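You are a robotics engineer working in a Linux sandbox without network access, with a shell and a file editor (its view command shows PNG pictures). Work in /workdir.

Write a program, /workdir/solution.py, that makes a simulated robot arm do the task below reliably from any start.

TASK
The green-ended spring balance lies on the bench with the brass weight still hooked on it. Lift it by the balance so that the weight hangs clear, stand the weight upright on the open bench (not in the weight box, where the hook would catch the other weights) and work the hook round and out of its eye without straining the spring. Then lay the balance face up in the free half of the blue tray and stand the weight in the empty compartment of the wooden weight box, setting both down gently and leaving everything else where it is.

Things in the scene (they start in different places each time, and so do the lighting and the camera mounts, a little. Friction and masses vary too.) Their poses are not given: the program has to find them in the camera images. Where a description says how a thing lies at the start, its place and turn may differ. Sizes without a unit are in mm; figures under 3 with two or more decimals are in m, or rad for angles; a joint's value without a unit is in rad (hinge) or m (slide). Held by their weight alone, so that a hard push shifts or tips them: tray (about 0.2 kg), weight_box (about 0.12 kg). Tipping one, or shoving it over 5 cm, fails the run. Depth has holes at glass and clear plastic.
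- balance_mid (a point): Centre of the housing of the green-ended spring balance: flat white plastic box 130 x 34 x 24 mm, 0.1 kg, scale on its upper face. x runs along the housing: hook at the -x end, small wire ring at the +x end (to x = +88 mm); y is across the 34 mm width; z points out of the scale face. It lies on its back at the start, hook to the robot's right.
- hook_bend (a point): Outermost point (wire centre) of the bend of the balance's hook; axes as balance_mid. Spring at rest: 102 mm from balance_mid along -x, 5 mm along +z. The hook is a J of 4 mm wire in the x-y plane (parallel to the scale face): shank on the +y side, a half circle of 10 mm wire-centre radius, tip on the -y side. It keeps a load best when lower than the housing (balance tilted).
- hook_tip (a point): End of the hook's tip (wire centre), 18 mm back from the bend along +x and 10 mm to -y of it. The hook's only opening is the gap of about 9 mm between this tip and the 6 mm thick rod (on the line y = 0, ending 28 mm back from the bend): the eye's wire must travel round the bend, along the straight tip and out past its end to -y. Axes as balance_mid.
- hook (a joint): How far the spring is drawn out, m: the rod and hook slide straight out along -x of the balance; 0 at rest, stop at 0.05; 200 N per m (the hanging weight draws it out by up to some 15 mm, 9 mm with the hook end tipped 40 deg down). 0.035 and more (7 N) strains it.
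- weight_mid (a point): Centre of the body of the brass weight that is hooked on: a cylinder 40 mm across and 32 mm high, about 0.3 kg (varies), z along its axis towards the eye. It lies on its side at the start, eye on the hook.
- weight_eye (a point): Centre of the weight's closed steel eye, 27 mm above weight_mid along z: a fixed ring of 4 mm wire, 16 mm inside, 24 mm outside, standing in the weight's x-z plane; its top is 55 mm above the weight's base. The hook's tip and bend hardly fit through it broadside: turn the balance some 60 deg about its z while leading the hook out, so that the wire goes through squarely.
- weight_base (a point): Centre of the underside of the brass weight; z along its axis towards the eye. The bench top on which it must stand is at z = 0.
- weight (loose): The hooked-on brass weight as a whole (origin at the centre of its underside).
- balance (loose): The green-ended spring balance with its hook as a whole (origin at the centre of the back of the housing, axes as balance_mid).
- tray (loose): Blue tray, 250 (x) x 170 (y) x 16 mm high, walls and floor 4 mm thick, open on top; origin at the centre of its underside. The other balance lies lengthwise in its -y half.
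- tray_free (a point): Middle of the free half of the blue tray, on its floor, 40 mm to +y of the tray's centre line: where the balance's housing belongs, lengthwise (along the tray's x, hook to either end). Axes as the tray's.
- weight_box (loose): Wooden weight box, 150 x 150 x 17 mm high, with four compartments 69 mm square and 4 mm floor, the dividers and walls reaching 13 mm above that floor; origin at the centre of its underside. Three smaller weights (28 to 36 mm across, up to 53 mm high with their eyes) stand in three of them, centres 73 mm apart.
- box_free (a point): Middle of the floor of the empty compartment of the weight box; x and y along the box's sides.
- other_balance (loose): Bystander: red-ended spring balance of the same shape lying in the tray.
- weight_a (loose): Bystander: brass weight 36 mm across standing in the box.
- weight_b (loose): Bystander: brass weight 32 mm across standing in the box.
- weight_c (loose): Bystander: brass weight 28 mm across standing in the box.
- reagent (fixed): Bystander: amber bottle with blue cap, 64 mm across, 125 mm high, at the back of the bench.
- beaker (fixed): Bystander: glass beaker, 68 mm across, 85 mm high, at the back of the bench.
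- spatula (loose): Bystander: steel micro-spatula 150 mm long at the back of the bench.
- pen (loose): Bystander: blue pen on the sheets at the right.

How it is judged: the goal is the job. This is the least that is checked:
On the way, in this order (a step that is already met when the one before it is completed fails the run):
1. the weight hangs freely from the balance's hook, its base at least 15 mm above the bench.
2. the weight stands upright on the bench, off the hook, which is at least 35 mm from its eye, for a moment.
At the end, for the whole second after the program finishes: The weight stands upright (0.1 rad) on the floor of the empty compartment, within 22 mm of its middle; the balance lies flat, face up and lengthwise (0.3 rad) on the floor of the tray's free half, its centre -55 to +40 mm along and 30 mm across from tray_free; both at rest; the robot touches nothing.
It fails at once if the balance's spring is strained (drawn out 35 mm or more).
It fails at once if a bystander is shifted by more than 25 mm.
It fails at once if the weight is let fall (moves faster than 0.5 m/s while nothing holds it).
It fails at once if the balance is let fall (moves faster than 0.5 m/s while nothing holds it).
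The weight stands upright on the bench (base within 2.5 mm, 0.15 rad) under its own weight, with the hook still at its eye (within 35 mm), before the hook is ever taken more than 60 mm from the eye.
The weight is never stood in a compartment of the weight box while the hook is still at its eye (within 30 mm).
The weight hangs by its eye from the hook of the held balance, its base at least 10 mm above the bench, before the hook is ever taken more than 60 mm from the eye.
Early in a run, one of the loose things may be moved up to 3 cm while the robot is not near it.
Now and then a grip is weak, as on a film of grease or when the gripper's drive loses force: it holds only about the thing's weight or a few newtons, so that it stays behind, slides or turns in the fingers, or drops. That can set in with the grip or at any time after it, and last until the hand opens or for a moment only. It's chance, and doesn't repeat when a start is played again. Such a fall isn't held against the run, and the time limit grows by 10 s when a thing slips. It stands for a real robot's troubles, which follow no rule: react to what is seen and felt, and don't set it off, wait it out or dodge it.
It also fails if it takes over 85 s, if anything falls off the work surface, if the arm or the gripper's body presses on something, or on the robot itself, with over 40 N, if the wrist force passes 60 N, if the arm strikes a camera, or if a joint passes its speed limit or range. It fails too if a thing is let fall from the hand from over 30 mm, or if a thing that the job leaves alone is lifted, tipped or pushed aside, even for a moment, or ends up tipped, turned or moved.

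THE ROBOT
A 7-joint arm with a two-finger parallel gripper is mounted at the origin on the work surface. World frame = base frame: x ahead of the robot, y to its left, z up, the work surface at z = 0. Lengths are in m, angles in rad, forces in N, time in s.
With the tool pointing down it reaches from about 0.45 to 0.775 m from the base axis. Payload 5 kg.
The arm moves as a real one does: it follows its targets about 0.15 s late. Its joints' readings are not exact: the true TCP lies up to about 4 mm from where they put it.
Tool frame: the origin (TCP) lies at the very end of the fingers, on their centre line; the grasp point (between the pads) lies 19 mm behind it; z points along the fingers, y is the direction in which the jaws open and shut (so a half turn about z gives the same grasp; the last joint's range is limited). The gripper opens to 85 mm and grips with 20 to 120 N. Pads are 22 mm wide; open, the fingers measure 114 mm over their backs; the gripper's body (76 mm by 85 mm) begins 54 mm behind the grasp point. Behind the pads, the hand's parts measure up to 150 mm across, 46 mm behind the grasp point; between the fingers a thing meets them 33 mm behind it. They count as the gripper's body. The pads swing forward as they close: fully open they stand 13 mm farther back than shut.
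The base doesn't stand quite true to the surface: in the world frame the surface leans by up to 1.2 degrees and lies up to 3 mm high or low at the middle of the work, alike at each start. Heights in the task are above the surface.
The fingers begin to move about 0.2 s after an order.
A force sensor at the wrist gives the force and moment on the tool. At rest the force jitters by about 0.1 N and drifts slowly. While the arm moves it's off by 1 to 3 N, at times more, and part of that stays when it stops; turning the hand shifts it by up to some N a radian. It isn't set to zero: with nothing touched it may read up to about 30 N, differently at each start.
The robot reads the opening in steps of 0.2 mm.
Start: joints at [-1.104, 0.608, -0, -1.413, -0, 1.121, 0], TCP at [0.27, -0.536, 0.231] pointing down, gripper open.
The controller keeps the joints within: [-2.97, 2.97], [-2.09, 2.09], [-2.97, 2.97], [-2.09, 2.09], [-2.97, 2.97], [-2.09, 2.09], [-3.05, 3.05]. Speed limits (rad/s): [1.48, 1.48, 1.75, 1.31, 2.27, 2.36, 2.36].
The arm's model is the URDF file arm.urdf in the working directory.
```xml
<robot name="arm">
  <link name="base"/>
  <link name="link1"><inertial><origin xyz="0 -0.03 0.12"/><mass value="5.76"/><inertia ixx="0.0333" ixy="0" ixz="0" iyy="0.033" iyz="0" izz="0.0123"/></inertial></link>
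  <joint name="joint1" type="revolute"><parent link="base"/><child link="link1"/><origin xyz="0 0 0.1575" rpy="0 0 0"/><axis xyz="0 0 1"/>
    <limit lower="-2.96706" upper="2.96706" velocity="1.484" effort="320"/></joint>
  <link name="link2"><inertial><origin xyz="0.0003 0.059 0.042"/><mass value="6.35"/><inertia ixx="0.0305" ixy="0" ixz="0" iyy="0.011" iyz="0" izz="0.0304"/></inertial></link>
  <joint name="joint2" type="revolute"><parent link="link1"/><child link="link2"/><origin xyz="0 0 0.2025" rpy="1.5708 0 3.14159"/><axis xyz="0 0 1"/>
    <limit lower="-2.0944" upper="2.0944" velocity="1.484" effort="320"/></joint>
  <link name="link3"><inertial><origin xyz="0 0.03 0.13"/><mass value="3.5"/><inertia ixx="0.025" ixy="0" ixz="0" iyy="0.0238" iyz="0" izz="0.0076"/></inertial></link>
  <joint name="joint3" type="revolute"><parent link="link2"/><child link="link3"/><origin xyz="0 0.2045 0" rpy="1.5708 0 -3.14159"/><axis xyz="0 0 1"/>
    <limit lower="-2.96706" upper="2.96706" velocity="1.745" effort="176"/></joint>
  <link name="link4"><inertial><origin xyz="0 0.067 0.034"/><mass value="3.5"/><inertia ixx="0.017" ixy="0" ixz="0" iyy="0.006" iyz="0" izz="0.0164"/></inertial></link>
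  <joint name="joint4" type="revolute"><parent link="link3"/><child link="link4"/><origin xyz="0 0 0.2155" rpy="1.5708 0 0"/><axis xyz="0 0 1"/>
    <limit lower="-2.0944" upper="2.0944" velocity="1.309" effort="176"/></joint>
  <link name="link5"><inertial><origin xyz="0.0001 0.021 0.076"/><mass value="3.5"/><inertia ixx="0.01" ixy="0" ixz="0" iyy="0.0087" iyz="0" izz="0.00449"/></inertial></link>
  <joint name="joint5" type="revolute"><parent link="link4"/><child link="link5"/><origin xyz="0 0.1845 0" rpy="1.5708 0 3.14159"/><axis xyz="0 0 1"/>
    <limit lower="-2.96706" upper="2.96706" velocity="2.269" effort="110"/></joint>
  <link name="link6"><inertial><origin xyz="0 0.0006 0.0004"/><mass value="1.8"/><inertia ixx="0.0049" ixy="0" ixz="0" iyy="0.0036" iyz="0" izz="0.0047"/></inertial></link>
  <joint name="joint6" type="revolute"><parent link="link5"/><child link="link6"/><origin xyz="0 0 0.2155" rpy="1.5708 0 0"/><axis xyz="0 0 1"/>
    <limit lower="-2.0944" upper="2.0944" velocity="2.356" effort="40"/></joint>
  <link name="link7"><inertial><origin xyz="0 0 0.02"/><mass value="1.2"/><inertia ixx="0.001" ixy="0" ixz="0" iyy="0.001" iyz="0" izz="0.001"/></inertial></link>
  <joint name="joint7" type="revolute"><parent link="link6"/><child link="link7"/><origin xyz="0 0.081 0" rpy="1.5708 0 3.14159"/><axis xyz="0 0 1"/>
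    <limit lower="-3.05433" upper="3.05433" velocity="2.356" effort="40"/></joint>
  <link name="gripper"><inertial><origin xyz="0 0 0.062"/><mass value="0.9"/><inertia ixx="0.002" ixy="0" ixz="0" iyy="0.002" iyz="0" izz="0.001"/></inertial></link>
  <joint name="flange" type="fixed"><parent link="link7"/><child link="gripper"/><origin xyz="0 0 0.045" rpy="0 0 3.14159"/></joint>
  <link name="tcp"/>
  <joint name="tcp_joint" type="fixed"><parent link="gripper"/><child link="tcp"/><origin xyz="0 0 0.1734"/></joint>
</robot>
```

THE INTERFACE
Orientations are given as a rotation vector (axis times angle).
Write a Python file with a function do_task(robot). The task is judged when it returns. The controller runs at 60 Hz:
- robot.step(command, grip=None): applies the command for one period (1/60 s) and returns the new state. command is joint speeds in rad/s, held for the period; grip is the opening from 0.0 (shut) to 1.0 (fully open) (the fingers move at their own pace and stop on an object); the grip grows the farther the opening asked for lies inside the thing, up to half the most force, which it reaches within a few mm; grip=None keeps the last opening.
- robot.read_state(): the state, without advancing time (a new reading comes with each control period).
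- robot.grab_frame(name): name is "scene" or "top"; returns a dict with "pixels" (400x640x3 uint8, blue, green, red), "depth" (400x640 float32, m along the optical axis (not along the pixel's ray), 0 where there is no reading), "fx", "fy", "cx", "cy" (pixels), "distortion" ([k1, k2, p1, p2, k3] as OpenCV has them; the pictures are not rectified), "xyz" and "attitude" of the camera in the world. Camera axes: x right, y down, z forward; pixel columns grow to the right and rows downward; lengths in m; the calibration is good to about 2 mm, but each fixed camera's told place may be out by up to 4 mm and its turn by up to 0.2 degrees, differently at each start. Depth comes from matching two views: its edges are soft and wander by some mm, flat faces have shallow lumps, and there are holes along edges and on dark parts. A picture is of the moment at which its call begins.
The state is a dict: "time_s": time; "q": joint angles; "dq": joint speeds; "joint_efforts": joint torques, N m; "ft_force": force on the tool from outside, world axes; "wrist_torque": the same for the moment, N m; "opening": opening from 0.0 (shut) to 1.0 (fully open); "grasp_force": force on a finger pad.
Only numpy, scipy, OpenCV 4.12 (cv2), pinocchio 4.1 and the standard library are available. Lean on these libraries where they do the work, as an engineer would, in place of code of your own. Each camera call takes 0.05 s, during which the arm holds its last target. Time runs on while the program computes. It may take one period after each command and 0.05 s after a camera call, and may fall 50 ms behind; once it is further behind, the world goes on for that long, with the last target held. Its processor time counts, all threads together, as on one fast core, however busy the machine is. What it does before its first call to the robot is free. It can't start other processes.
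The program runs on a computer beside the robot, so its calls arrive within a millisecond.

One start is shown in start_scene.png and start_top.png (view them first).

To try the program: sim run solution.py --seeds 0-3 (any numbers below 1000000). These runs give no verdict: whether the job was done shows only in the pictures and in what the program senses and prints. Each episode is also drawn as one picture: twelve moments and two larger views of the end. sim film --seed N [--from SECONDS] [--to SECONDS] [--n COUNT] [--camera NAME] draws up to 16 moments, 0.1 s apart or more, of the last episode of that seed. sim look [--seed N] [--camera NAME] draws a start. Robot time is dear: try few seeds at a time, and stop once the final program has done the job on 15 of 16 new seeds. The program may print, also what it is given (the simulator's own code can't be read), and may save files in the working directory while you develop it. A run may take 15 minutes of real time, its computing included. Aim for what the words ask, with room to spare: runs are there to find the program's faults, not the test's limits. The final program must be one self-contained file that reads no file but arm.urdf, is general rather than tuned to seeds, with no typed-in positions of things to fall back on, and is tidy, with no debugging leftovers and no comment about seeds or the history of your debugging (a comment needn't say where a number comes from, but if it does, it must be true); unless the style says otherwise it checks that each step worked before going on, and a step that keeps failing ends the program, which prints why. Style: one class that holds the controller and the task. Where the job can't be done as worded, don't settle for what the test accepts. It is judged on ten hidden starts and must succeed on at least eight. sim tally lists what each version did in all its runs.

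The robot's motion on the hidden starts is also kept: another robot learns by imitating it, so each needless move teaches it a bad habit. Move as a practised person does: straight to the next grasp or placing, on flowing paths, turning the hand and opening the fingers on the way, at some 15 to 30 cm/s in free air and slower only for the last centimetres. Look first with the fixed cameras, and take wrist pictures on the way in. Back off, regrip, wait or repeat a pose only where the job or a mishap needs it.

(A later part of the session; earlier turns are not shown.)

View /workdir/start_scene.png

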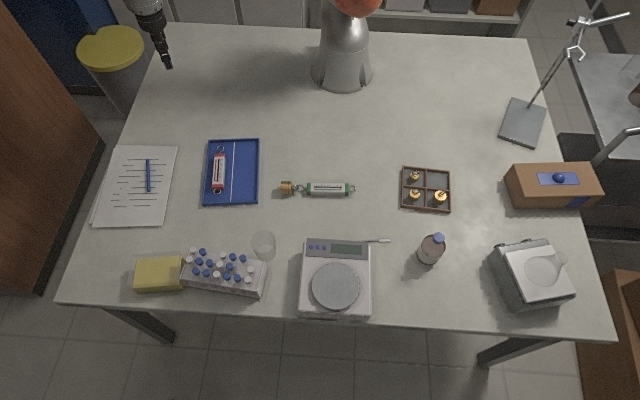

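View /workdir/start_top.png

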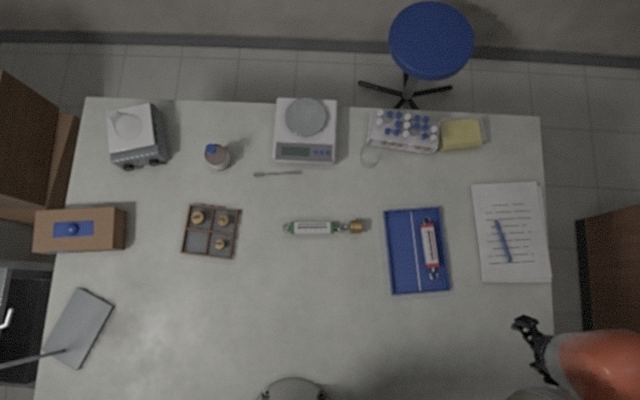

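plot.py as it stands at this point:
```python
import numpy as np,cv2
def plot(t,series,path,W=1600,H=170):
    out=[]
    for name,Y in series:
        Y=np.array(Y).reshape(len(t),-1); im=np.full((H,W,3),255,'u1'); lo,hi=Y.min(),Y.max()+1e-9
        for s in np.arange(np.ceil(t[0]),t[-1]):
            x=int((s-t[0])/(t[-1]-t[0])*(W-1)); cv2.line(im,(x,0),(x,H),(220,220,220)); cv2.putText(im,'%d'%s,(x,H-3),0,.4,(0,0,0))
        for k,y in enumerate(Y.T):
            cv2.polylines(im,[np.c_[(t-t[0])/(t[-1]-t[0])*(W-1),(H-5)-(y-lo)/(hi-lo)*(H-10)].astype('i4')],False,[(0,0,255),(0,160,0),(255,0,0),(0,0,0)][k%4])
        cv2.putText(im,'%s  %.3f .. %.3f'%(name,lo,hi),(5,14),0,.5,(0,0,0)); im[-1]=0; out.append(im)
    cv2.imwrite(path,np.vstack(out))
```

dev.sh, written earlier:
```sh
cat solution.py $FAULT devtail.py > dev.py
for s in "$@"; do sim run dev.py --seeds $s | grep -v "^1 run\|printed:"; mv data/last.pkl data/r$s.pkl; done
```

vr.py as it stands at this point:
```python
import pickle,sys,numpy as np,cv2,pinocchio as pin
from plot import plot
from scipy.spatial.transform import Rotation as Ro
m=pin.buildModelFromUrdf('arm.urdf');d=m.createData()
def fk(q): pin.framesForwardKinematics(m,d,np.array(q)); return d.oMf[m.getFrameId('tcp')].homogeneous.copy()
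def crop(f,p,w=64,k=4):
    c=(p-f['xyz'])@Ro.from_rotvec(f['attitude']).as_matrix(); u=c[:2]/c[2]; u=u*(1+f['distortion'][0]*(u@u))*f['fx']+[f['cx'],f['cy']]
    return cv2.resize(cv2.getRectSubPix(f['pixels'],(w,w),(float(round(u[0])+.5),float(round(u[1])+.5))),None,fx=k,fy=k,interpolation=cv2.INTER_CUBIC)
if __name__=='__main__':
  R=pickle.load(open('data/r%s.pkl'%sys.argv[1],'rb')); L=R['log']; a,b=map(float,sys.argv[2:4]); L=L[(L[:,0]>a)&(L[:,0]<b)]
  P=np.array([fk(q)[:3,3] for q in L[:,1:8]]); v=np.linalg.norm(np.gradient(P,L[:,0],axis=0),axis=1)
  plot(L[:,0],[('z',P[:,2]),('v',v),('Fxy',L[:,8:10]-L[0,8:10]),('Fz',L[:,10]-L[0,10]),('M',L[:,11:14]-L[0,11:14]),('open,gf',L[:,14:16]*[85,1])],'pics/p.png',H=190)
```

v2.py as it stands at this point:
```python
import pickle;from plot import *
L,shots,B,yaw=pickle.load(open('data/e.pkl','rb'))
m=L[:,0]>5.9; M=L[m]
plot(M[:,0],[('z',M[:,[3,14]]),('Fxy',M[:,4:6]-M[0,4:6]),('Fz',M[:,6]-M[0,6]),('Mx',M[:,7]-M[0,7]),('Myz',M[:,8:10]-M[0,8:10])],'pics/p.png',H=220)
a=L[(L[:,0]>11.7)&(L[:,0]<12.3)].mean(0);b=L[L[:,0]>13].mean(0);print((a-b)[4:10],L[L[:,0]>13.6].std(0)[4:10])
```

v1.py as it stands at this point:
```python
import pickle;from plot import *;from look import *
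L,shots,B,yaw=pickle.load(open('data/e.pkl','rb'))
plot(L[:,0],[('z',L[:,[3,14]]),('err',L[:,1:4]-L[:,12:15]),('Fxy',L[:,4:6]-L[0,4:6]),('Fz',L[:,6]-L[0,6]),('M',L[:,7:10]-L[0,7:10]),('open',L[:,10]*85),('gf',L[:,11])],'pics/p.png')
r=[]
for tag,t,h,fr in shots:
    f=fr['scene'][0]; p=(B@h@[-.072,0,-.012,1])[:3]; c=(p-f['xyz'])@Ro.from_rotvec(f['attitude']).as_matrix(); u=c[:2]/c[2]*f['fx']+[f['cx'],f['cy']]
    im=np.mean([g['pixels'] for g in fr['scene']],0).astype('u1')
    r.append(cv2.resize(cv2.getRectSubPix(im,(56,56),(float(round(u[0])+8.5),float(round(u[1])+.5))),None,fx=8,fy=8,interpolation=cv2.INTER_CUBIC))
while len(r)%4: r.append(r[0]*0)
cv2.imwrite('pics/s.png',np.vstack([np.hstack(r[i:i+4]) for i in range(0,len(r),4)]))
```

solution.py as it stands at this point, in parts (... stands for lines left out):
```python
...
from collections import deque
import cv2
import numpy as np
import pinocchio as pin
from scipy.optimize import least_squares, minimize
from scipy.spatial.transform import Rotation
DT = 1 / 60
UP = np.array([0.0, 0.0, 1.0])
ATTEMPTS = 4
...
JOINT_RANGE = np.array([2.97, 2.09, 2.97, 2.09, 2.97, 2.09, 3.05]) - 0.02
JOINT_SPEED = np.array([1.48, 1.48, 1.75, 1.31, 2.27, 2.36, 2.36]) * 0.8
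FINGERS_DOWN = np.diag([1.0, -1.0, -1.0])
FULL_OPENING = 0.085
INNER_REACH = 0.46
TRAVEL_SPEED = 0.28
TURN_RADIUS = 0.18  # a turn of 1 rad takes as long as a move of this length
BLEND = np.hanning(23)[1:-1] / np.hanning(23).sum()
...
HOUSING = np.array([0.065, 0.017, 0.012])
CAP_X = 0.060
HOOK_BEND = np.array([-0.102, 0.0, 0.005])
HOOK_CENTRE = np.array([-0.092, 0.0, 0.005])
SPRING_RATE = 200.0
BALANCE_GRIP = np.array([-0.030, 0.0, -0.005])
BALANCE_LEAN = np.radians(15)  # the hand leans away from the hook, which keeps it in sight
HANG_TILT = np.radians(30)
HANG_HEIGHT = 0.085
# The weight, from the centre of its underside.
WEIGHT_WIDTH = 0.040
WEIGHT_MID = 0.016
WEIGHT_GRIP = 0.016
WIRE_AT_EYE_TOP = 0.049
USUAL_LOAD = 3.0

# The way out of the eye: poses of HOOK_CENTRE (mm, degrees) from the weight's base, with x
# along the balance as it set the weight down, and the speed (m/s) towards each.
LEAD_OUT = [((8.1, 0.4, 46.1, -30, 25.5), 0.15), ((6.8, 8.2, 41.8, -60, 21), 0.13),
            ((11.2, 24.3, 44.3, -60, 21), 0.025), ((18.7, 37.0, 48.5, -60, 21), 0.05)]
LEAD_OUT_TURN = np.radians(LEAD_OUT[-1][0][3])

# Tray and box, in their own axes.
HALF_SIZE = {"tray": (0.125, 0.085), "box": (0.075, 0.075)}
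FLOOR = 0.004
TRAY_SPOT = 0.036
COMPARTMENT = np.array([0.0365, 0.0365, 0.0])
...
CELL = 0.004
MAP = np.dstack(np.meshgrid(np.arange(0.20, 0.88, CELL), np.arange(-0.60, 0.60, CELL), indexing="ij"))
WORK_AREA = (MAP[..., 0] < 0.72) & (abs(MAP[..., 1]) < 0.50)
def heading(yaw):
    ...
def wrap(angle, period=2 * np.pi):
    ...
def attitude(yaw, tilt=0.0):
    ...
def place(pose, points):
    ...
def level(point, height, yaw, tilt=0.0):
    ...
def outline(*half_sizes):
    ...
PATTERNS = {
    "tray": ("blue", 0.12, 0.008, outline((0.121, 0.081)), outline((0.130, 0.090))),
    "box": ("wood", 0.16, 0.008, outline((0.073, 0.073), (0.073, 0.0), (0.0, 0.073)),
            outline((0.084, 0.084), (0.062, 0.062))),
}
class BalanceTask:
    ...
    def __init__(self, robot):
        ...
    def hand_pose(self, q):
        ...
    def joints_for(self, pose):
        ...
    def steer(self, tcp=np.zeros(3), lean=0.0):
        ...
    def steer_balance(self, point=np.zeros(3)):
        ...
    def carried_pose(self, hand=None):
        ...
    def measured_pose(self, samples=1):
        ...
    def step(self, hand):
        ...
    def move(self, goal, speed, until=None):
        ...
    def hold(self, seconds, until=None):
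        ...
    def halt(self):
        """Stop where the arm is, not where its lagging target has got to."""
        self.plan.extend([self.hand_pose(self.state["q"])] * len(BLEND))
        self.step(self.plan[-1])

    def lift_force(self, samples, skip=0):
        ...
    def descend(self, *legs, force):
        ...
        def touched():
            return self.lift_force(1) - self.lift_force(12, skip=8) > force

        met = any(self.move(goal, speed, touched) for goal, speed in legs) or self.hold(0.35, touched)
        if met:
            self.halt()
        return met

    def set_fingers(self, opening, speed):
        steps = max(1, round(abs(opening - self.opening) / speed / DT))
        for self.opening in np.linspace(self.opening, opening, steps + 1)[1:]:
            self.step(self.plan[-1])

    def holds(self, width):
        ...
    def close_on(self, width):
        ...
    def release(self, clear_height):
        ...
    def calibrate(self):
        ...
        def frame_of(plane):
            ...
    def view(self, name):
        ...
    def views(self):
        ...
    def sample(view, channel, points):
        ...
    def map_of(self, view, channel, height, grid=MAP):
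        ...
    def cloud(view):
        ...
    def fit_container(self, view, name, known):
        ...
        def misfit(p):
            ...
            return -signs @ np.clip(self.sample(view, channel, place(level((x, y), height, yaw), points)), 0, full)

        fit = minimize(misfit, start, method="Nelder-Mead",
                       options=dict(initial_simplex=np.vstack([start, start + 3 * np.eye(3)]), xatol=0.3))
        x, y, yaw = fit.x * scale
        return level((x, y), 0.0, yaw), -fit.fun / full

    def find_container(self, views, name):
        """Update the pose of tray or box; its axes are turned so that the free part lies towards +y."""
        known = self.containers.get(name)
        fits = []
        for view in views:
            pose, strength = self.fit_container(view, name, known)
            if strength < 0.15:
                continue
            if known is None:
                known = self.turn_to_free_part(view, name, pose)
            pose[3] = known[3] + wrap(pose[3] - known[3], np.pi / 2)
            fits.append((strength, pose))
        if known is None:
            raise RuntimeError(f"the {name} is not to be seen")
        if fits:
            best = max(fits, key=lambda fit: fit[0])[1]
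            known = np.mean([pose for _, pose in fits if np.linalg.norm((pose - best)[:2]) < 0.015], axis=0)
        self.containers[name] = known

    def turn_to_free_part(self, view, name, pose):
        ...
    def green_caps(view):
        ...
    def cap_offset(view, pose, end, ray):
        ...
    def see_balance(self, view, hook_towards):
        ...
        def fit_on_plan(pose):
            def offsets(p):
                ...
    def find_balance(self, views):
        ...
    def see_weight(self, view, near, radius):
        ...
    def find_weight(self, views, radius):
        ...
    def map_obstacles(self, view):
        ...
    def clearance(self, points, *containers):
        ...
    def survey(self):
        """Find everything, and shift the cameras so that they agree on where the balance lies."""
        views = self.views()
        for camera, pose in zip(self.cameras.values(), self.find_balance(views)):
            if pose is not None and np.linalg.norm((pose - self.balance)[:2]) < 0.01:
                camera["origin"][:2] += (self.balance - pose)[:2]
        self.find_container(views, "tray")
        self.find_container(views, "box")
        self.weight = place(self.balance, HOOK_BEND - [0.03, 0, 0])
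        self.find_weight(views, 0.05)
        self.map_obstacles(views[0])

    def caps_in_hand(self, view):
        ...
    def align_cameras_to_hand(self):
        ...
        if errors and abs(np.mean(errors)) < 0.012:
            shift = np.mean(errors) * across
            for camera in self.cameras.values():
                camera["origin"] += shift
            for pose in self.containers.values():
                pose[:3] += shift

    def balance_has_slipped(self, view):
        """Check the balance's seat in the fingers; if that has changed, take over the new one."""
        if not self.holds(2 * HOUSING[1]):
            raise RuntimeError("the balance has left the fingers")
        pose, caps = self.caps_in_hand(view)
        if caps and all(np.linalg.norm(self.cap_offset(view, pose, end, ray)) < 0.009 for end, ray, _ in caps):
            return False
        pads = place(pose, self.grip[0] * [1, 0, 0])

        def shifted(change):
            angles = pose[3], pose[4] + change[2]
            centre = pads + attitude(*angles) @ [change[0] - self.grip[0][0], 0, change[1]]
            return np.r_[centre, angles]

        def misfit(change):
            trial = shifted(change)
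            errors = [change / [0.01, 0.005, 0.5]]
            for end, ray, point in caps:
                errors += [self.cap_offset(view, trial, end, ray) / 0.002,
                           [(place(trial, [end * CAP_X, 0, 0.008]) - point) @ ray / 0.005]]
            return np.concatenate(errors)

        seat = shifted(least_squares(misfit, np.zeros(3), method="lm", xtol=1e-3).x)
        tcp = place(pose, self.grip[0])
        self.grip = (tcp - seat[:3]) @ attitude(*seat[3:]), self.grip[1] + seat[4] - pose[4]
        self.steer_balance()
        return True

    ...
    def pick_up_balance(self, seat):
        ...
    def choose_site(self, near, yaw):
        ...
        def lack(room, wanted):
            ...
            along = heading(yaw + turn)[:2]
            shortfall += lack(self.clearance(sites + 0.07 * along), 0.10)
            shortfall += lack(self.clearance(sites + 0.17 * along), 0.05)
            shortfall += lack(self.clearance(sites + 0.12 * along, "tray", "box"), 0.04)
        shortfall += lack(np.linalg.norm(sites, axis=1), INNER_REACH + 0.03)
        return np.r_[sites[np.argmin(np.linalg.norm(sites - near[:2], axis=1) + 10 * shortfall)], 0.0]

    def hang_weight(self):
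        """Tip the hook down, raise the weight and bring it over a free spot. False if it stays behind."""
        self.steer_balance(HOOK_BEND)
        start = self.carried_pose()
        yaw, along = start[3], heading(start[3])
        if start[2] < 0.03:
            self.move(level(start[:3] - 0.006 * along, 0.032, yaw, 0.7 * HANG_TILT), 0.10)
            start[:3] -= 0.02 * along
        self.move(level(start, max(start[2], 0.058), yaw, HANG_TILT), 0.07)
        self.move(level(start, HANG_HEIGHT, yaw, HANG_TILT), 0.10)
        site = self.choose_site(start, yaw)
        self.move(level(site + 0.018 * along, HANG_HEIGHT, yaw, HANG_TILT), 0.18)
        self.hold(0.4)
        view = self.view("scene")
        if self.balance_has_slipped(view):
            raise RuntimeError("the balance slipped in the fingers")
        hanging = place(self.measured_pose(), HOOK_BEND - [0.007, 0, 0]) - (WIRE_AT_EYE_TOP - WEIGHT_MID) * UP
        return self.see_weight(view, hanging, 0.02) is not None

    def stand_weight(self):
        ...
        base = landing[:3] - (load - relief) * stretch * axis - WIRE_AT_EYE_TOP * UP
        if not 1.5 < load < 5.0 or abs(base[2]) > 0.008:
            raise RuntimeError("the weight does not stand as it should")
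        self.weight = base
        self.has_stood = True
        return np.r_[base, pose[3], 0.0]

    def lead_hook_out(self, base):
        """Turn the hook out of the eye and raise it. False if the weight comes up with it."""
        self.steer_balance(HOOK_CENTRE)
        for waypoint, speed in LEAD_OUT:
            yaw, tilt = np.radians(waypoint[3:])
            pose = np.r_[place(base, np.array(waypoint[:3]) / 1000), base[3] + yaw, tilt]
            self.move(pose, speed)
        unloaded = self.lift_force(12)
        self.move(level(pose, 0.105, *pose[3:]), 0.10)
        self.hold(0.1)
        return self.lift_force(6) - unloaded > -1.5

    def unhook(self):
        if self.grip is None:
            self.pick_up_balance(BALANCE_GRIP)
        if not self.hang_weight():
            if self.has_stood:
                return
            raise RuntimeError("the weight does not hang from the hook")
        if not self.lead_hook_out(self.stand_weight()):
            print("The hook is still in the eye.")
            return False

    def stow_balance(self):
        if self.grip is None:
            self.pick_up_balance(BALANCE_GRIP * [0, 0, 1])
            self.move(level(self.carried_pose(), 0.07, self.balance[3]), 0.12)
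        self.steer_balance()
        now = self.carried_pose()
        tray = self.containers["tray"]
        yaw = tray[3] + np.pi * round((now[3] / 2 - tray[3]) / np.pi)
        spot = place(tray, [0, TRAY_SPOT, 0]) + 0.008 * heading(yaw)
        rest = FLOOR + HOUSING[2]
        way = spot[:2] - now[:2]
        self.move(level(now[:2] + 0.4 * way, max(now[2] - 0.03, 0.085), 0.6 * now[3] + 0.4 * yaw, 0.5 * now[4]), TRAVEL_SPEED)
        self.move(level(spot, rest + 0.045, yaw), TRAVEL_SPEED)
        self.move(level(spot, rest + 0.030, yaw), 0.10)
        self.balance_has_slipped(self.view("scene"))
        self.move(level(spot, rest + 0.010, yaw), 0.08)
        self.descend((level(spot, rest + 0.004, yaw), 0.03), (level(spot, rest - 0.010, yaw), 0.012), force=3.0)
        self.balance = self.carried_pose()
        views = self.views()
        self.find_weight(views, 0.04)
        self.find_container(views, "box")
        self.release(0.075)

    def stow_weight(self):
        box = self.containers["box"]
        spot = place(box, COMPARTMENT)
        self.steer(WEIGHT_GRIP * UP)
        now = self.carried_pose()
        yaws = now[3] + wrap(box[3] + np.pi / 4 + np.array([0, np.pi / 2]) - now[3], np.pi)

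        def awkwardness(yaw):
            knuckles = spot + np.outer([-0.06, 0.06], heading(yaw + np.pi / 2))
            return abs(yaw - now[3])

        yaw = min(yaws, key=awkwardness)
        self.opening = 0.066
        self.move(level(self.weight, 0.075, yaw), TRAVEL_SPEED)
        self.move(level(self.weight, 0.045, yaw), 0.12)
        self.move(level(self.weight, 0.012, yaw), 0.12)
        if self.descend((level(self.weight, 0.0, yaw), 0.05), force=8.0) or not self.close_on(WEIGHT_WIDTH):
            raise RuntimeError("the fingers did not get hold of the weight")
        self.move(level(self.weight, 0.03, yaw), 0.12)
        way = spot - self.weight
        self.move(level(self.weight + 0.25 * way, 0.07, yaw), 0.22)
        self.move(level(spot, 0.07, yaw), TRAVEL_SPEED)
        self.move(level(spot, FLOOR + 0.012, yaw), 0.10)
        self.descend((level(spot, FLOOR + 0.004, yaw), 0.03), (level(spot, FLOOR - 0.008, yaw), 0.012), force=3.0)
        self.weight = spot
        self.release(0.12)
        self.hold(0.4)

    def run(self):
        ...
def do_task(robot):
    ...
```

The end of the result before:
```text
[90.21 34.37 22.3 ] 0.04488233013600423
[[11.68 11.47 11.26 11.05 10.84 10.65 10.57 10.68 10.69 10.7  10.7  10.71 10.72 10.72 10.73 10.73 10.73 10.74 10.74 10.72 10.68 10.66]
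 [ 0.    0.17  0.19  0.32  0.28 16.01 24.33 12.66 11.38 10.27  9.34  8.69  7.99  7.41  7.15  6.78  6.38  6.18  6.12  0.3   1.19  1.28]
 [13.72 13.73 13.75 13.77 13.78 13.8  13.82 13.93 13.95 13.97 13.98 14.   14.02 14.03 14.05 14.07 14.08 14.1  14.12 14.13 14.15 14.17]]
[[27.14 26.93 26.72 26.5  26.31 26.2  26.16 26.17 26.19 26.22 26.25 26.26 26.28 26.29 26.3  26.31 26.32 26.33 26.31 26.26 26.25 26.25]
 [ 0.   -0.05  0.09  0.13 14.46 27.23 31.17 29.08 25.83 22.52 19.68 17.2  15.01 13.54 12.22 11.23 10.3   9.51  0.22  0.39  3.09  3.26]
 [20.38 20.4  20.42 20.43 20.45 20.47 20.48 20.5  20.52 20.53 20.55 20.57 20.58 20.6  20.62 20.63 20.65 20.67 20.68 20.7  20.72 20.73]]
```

```bash
cd /workdir; cat > ed.py <<'E'
s=open('solution.py').read()
def rep(a,b):
    global s
    assert s.count(a)==1,(s.count(a),a)
    s=s.replace(a,b)
def between(a,b,new):
    global s
    i=s.index(a); j=s.index(b,i); s=s[:i]+new+s[j:]
def save(): open('solution.py','w').write(s)
E
python3 - <<'E'
exec(open('ed.py').read())
rep('''        """Stop where the arm is, not where its lagging target has got to."""
        self.plan.extend([self.hand_pose(self.state["q"])] * len(BLEND))''','''        """Stop where the arm was just before a touch, not where its target has got to."""
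        self.plan.extend([self.hand_pose(self.history[-4]["q"])] * len(BLEND))''')
rep('''    def set_fingers(''','''    def set_down(self, rest, margin=0.003):
        """Lower the load to its pose of rest, creeping from `margin` above it until it touches."""
        def above(height):
            return rest + np.r_[height * UP, 0, 0]

        self.move(above(margin + 0.009), 0.10)
        return self.descend((above(margin + 0.002), 0.04), (above(margin), 0.015), (above(-0.012), 0.008), force=3.0)

    def set_fingers(''')
between('''        if start[2] < 0.03:
''','''        site = self.choose''','''        if start[2] < 0.03:
            for (back, height, tilt), speed in TIP_UP:
                self.move(level(start[:3] + back / 1000 * along, height / 1000, yaw, np.radians(tilt)), speed)
        else:
            self.move(level(start, 0.050, yaw, HANG_TILT), 0.10)
        start = self.carried_pose()
        self.move(level(start, 0.062, yaw, HANG_TILT), 0.04)
        self.move(level(start, HANG_HEIGHT, yaw, HANG_TILT), 0.10)
''')
rep('''# The way out of the eye''','''# The way up: HOOK_BEND draws the lying weight in and rolls it over its rim onto its base, so
# that it leaves the bench without swinging. (mm towards the housing, mm high, degrees), m/s.
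TIP_UP = [((12, 30, 16), 0.10), ((16, 43, 27), 0.09), ((2, 51, 30), 0.07), ((-16, 53, 30), 0.06), ((-31, 52, 30), 0.05)]

# The way out of the eye''')
rep('''        self.move(level(spot, rest + 0.010, yaw), 0.08)
        self.descend((level(spot, rest + 0.004, yaw), 0.03), (level(spot, rest - 0.010, yaw), 0.012), force=3.0)
''','''        self.set_down(level(spot, rest, yaw))
''')
rep('''        self.move(level(spot, FLOOR + 0.012, yaw), 0.10)
        self.descend((level(spot, FLOOR + 0.004, yaw), 0.03), (level(spot, FLOOR - 0.008, yaw), 0.012), force=3.0)
''','''        self.set_down(level(spot, FLOOR, yaw))
''')
save()
E
cat >> devtail.py <<'E'
def _ci(s,v):
    pose,caps=BalanceTask.caps_in_hand(s,v)
    print('      caps',[(e,(s.cap_offset(v,pose,e,r)@attitude(*pose[3:])*1e3).round(1).tolist(),round((place(pose,[e*CAP_X,0,.008])-p)@r*1e3,1).item()) for e,r,p in caps]); return pose,caps
Dev.caps_in_hand=_ci
QUIET=('find_container','balance_has_slipped')
E
cat > vs.py <<'E'
import pickle,sys,numpy as np,cv2
from plot import plot
from vr import fk,crop
rows=[];ims=[]
for s in sys.argv[1:]:
    R=pickle.load(open('data/r%s.pkl'%s,'rb')); L=R['log']; mk={}
    for n,a,b in R['marks']: mk.setdefault(n,(a,b))
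    a=mk['hang_weight'][0]+.4; b=mk.get('lead_hook_out',(0,a+8))[1]; L=L[(L[:,0]>a)&(L[:,0]<b)]
    from scipy.ndimage import gaussian_filter1d as G
    M=L[:,11:13]-G(L[:,11:13],20,axis=0,mode='nearest'); F=G(L[:,10]-L[-40:-20,10].mean(),1)
    Y=np.c_[np.clip(M,-.2,.2),np.clip(F/25,-.2,.2)]; Y[0]=.2;Y[1]=-.2
    plot(L[:,0],[(s,Y)],'/tmp/a.png',H=200); rows.append(cv2.imread('/tmp/a.png'))
    r=[crop(f,(fk(q)@[0,0,0,1])[:3],80,3) for n,t,q,f in R['shots'] if n=='scene' and t>1][:6]
    r+=[crop(R['end'][1],R['cont'][n][:3],120,2) if n=='tray' else crop(R['end'][1],R['cont'][n][:3],80,3) for n in('tray','box')]
    while len(r)<8: r.append(r[0]*0)
    ims.append(np.hstack(r))
cv2.imwrite('pics/p.png',np.vstack(rows)); cv2.imwrite('pics/s.png',np.vstack(ims))
E
bash dev.sh 0 2 4 5; python3 vs.py 7 0 2 4 5
```

View /workdir/pics/p.png

View /workdir/pics/s.png

```text
seed 0: ran (25.53 s, 0.27 s of it while the program computed)
  peaks (forces smoothed over 0.04 s; joint_speed as a share of its limit): {'wrist_N': 15.83, 'joint_speed': 0.67}
      0.0-0.0 find_weight [535.7  29.2  16. ]
      0.0-0.0 survey (([501.9, 153.2,  12. , 105.3,   0. ]), [([448.7, 349.5,   0. , -11.1,   0. ]), ([ 445.4, -342.6,    0. ,  130.5,    0. ])])
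      3.8-4.4 descend (False, ([501.9, 153.2,  12. , 105.3,   0. ]))
          caps [(-1, [-1.2, 0.8, 0.2], 1.1), (1, [0.8, -0.8, -0.2], 3.8)]
      0.0-5.0 pick_up_balance None
      7.3-7.3 choose_site [536.  24.   0.]
          caps [(-1, [0.1, -1.4, -0.9], -0.1), (1, [2.4, 0.2, -0.2], 1.2)]
      5.0-7.8 hang_weight True
          caps [(-1, [-0.9, -1.3, -0.5], 2.4), (1, [1.6, 0.1, -0.2], -2.6)]
      7.8-10.1 stand_weight [536.   23.7   0.1 105.3   0. ]
      10.1-13.1 lead_hook_out True
          caps [(1, [2.7, 3.1, -1.0], 3.4)]
      14.6-15.6 descend (True, ([464.3, 383.2,  16.4, -11.5,  -0. ]))
      15.6-15.6 find_weight [535.7  24.4  16. ]
      13.1-16.5 stow_balance None
      18.4-19.0 descend (False, ([535.7,  24.4,   0. ,  -3.4,   0. ]))
      21.9-22.8 descend (True, ([ 393.4, -338.8,    5.5,   -3.4,   -0. ]))
      16.5-24.1 stow_weight None
seed 0 drawn, picture: /workdir/pics/film_12_0.png
seed 2: ran (25.74 s, 0.23 s of it while the program computed)
  peaks (forces smoothed over 0.04 s; joint_speed as a share of its limit): {'wrist_N': 15.94, 'joint_speed': 0.46}
      0.0-0.0 find_weight [633.3 -14.2  16. ]
      0.0-0.0 survey (([652. , 115. ,  12. ,  81.6,   0. ]), [([457.2, 356.6,   0. ,  -9.5,   0. ]), ([ 431.4, -249.6,    0. ,    9.9,    0. ])])
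      3.8-4.4 descend (False, ([652. , 115. ,  12. ,  81.6,   0. ]))
          caps [(-1, [-0.7, 2.0, 1.1], 2.3), (1, [0.1, 0.9, 0.5], -3.5)]
      0.0-5.1 pick_up_balance None
      7.3-7.3 choose_site [528. -16.   0.]
          caps [(1, [2.2, 1.0, -0.3], 1.9)]
      5.1-8.3 hang_weight True
          caps [(1, [1.0, 1.0, 0.2], -1.0)]
      8.3-10.5 stand_weight [528.2 -14.2   1.3  81.6   0. ]
      10.5-13.5 lead_hook_out True
          caps [(1, [2.2, 0.7, -1.5], 2.4)]
      15.3-16.3 descend (True, ([470.4, 390.1,  16.3,  -9.6,  -0. ]))
      16.3-16.3 find_weight [530.5 -15.3  16. ]
      13.5-17.2 stow_balance None
      19.2-19.8 descend (False, ([530.5, -15.3,   0. , -34.6,   0. ]))
      22.0-23.0 descend (True, ([ 458.8, -205.9,    5.1,  -34.6,   -0. ]))
      17.2-24.3 stow_weight None
seed 2 drawn, picture: /workdir/pics/film_13_2.png
seed 4: ran (24.33 s, 0.28 s of it while the program computed)
  peaks (forces smoothed over 0.04 s; joint_speed as a share of its limit): {'wrist_N': 19.78, 'joint_speed': 0.78}
      0.0-0.0 find_weight [437.3   8.7  16. ]
      0.0-0.0 survey (([401.2, 133. ,  12. , 108.7,   0. ]), [([533.1, 294.6,   0. ,  -9.7,   0. ]), ([ 508.8, -232.3,    0. ,   31.9,    0. ])])
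      3.6-4.3 descend (False, ([401.2, 133. ,  12. , 108.7,   0. ]))
          caps [(-1, [-1.0, -0.7, -0.8], 3.0), (1, [1.7, -1.0, 0.0], -0.2)]
      0.0-4.9 pick_up_balance None
      7.2-7.2 choose_site [496.   8.   0.]
          caps [(-1, [-0.4, -3.1, -2.1], -9.3), (1, [3.7, -0.6, -0.8], 0.8)]
      4.9-7.8 hang_weight True
          caps [(-1, [-1.3, -2.6, -1.4], -5.8), (1, [2.5, 1.1, 0.4], -3.8)]
      7.8-10.2 stand_weight [495.6   8.9   0.9 108.7   0. ]
      10.2-13.2 lead_hook_out True
          caps [(1, [3.5, 6.2, -0.5], 0.1)]
      14.4-15.3 descend (True, ([546.7, 328.9,  17.7,  -9.3,  -0. ]))
      15.3-15.3 find_weight [494.5   8.4  16. ]
      13.2-16.2 stow_balance None
      17.9-18.5 descend (False, ([494.5,   8.4,   0. , -12.8,   0. ]))
      20.7-21.6 descend (True, ([ 522. , -181.5,    5.4,  -12.8,   -0. ]))
      16.2-22.9 stow_weight None
seed 4 drawn, picture: /workdir/pics/film_14_4.png
seed 5: ran (25.77 s, 0.28 s of it while the program computed)
  peaks (forces smoothed over 0.04 s; joint_speed as a share of its limit): {'wrist_N': 12.72, 'joint_speed': 0.54}
      0.0-0.0 find_weight [605.4  12.2  16. ]
      0.0-0.0 survey (([518. , 109.2,  12. , 132.5,   0. ]), [([ 565.1, -356.6,    0. ,   -5. ,    0. ]), ([488. , 411.6,   0. ,   8.3,   0. ])])
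      3.6-4.3 descend (False, ([518. , 109.2,  12. , 132.5,   0. ]))
          caps [(-1, [-0.2, -2.3, -1.0], -3.0), (1, [1.5, 2.3, 1.8], 38.8)]
      0.0-4.9 pick_up_balance None
      7.2-7.2 choose_site [608.   8.   0.]
          caps [(-1, [0.7, -5.0, -2.0], -2.4), (1, [2.1, -1.6, -0.5], -0.2)]
      4.9-7.6 hang_weight True
          caps [(-1, [0.0, -4.9, -1.9], -3.8), (1, [1.1, -2.0, -0.7], -2.3)]
      7.6-10.0 stand_weight [607.3   8.7   0.8 132.5   0. ]
      10.0-13.0 lead_hook_out True
          caps [(1, [3.7, 1.7, -2.7], -3.3)]
      14.8-15.7 descend (True, ([ 577.4, -321.6,   17.2,   -4.5,   -0. ]))
      15.7-15.7 find_weight [604.1   4.8  16. ]
      13.0-16.6 stow_balance None
      18.3-18.9 descend (False, ([604.1,   4.8,   0. , -36.5,   0. ]))
      22.1-23.0 descend (True, ([518.5, 453. ,   5.2, -36.5,  -0. ]))
      16.6-24.4 stow_weight None
seed 5 drawn, picture: /workdir/pics/film_15_5.png
```

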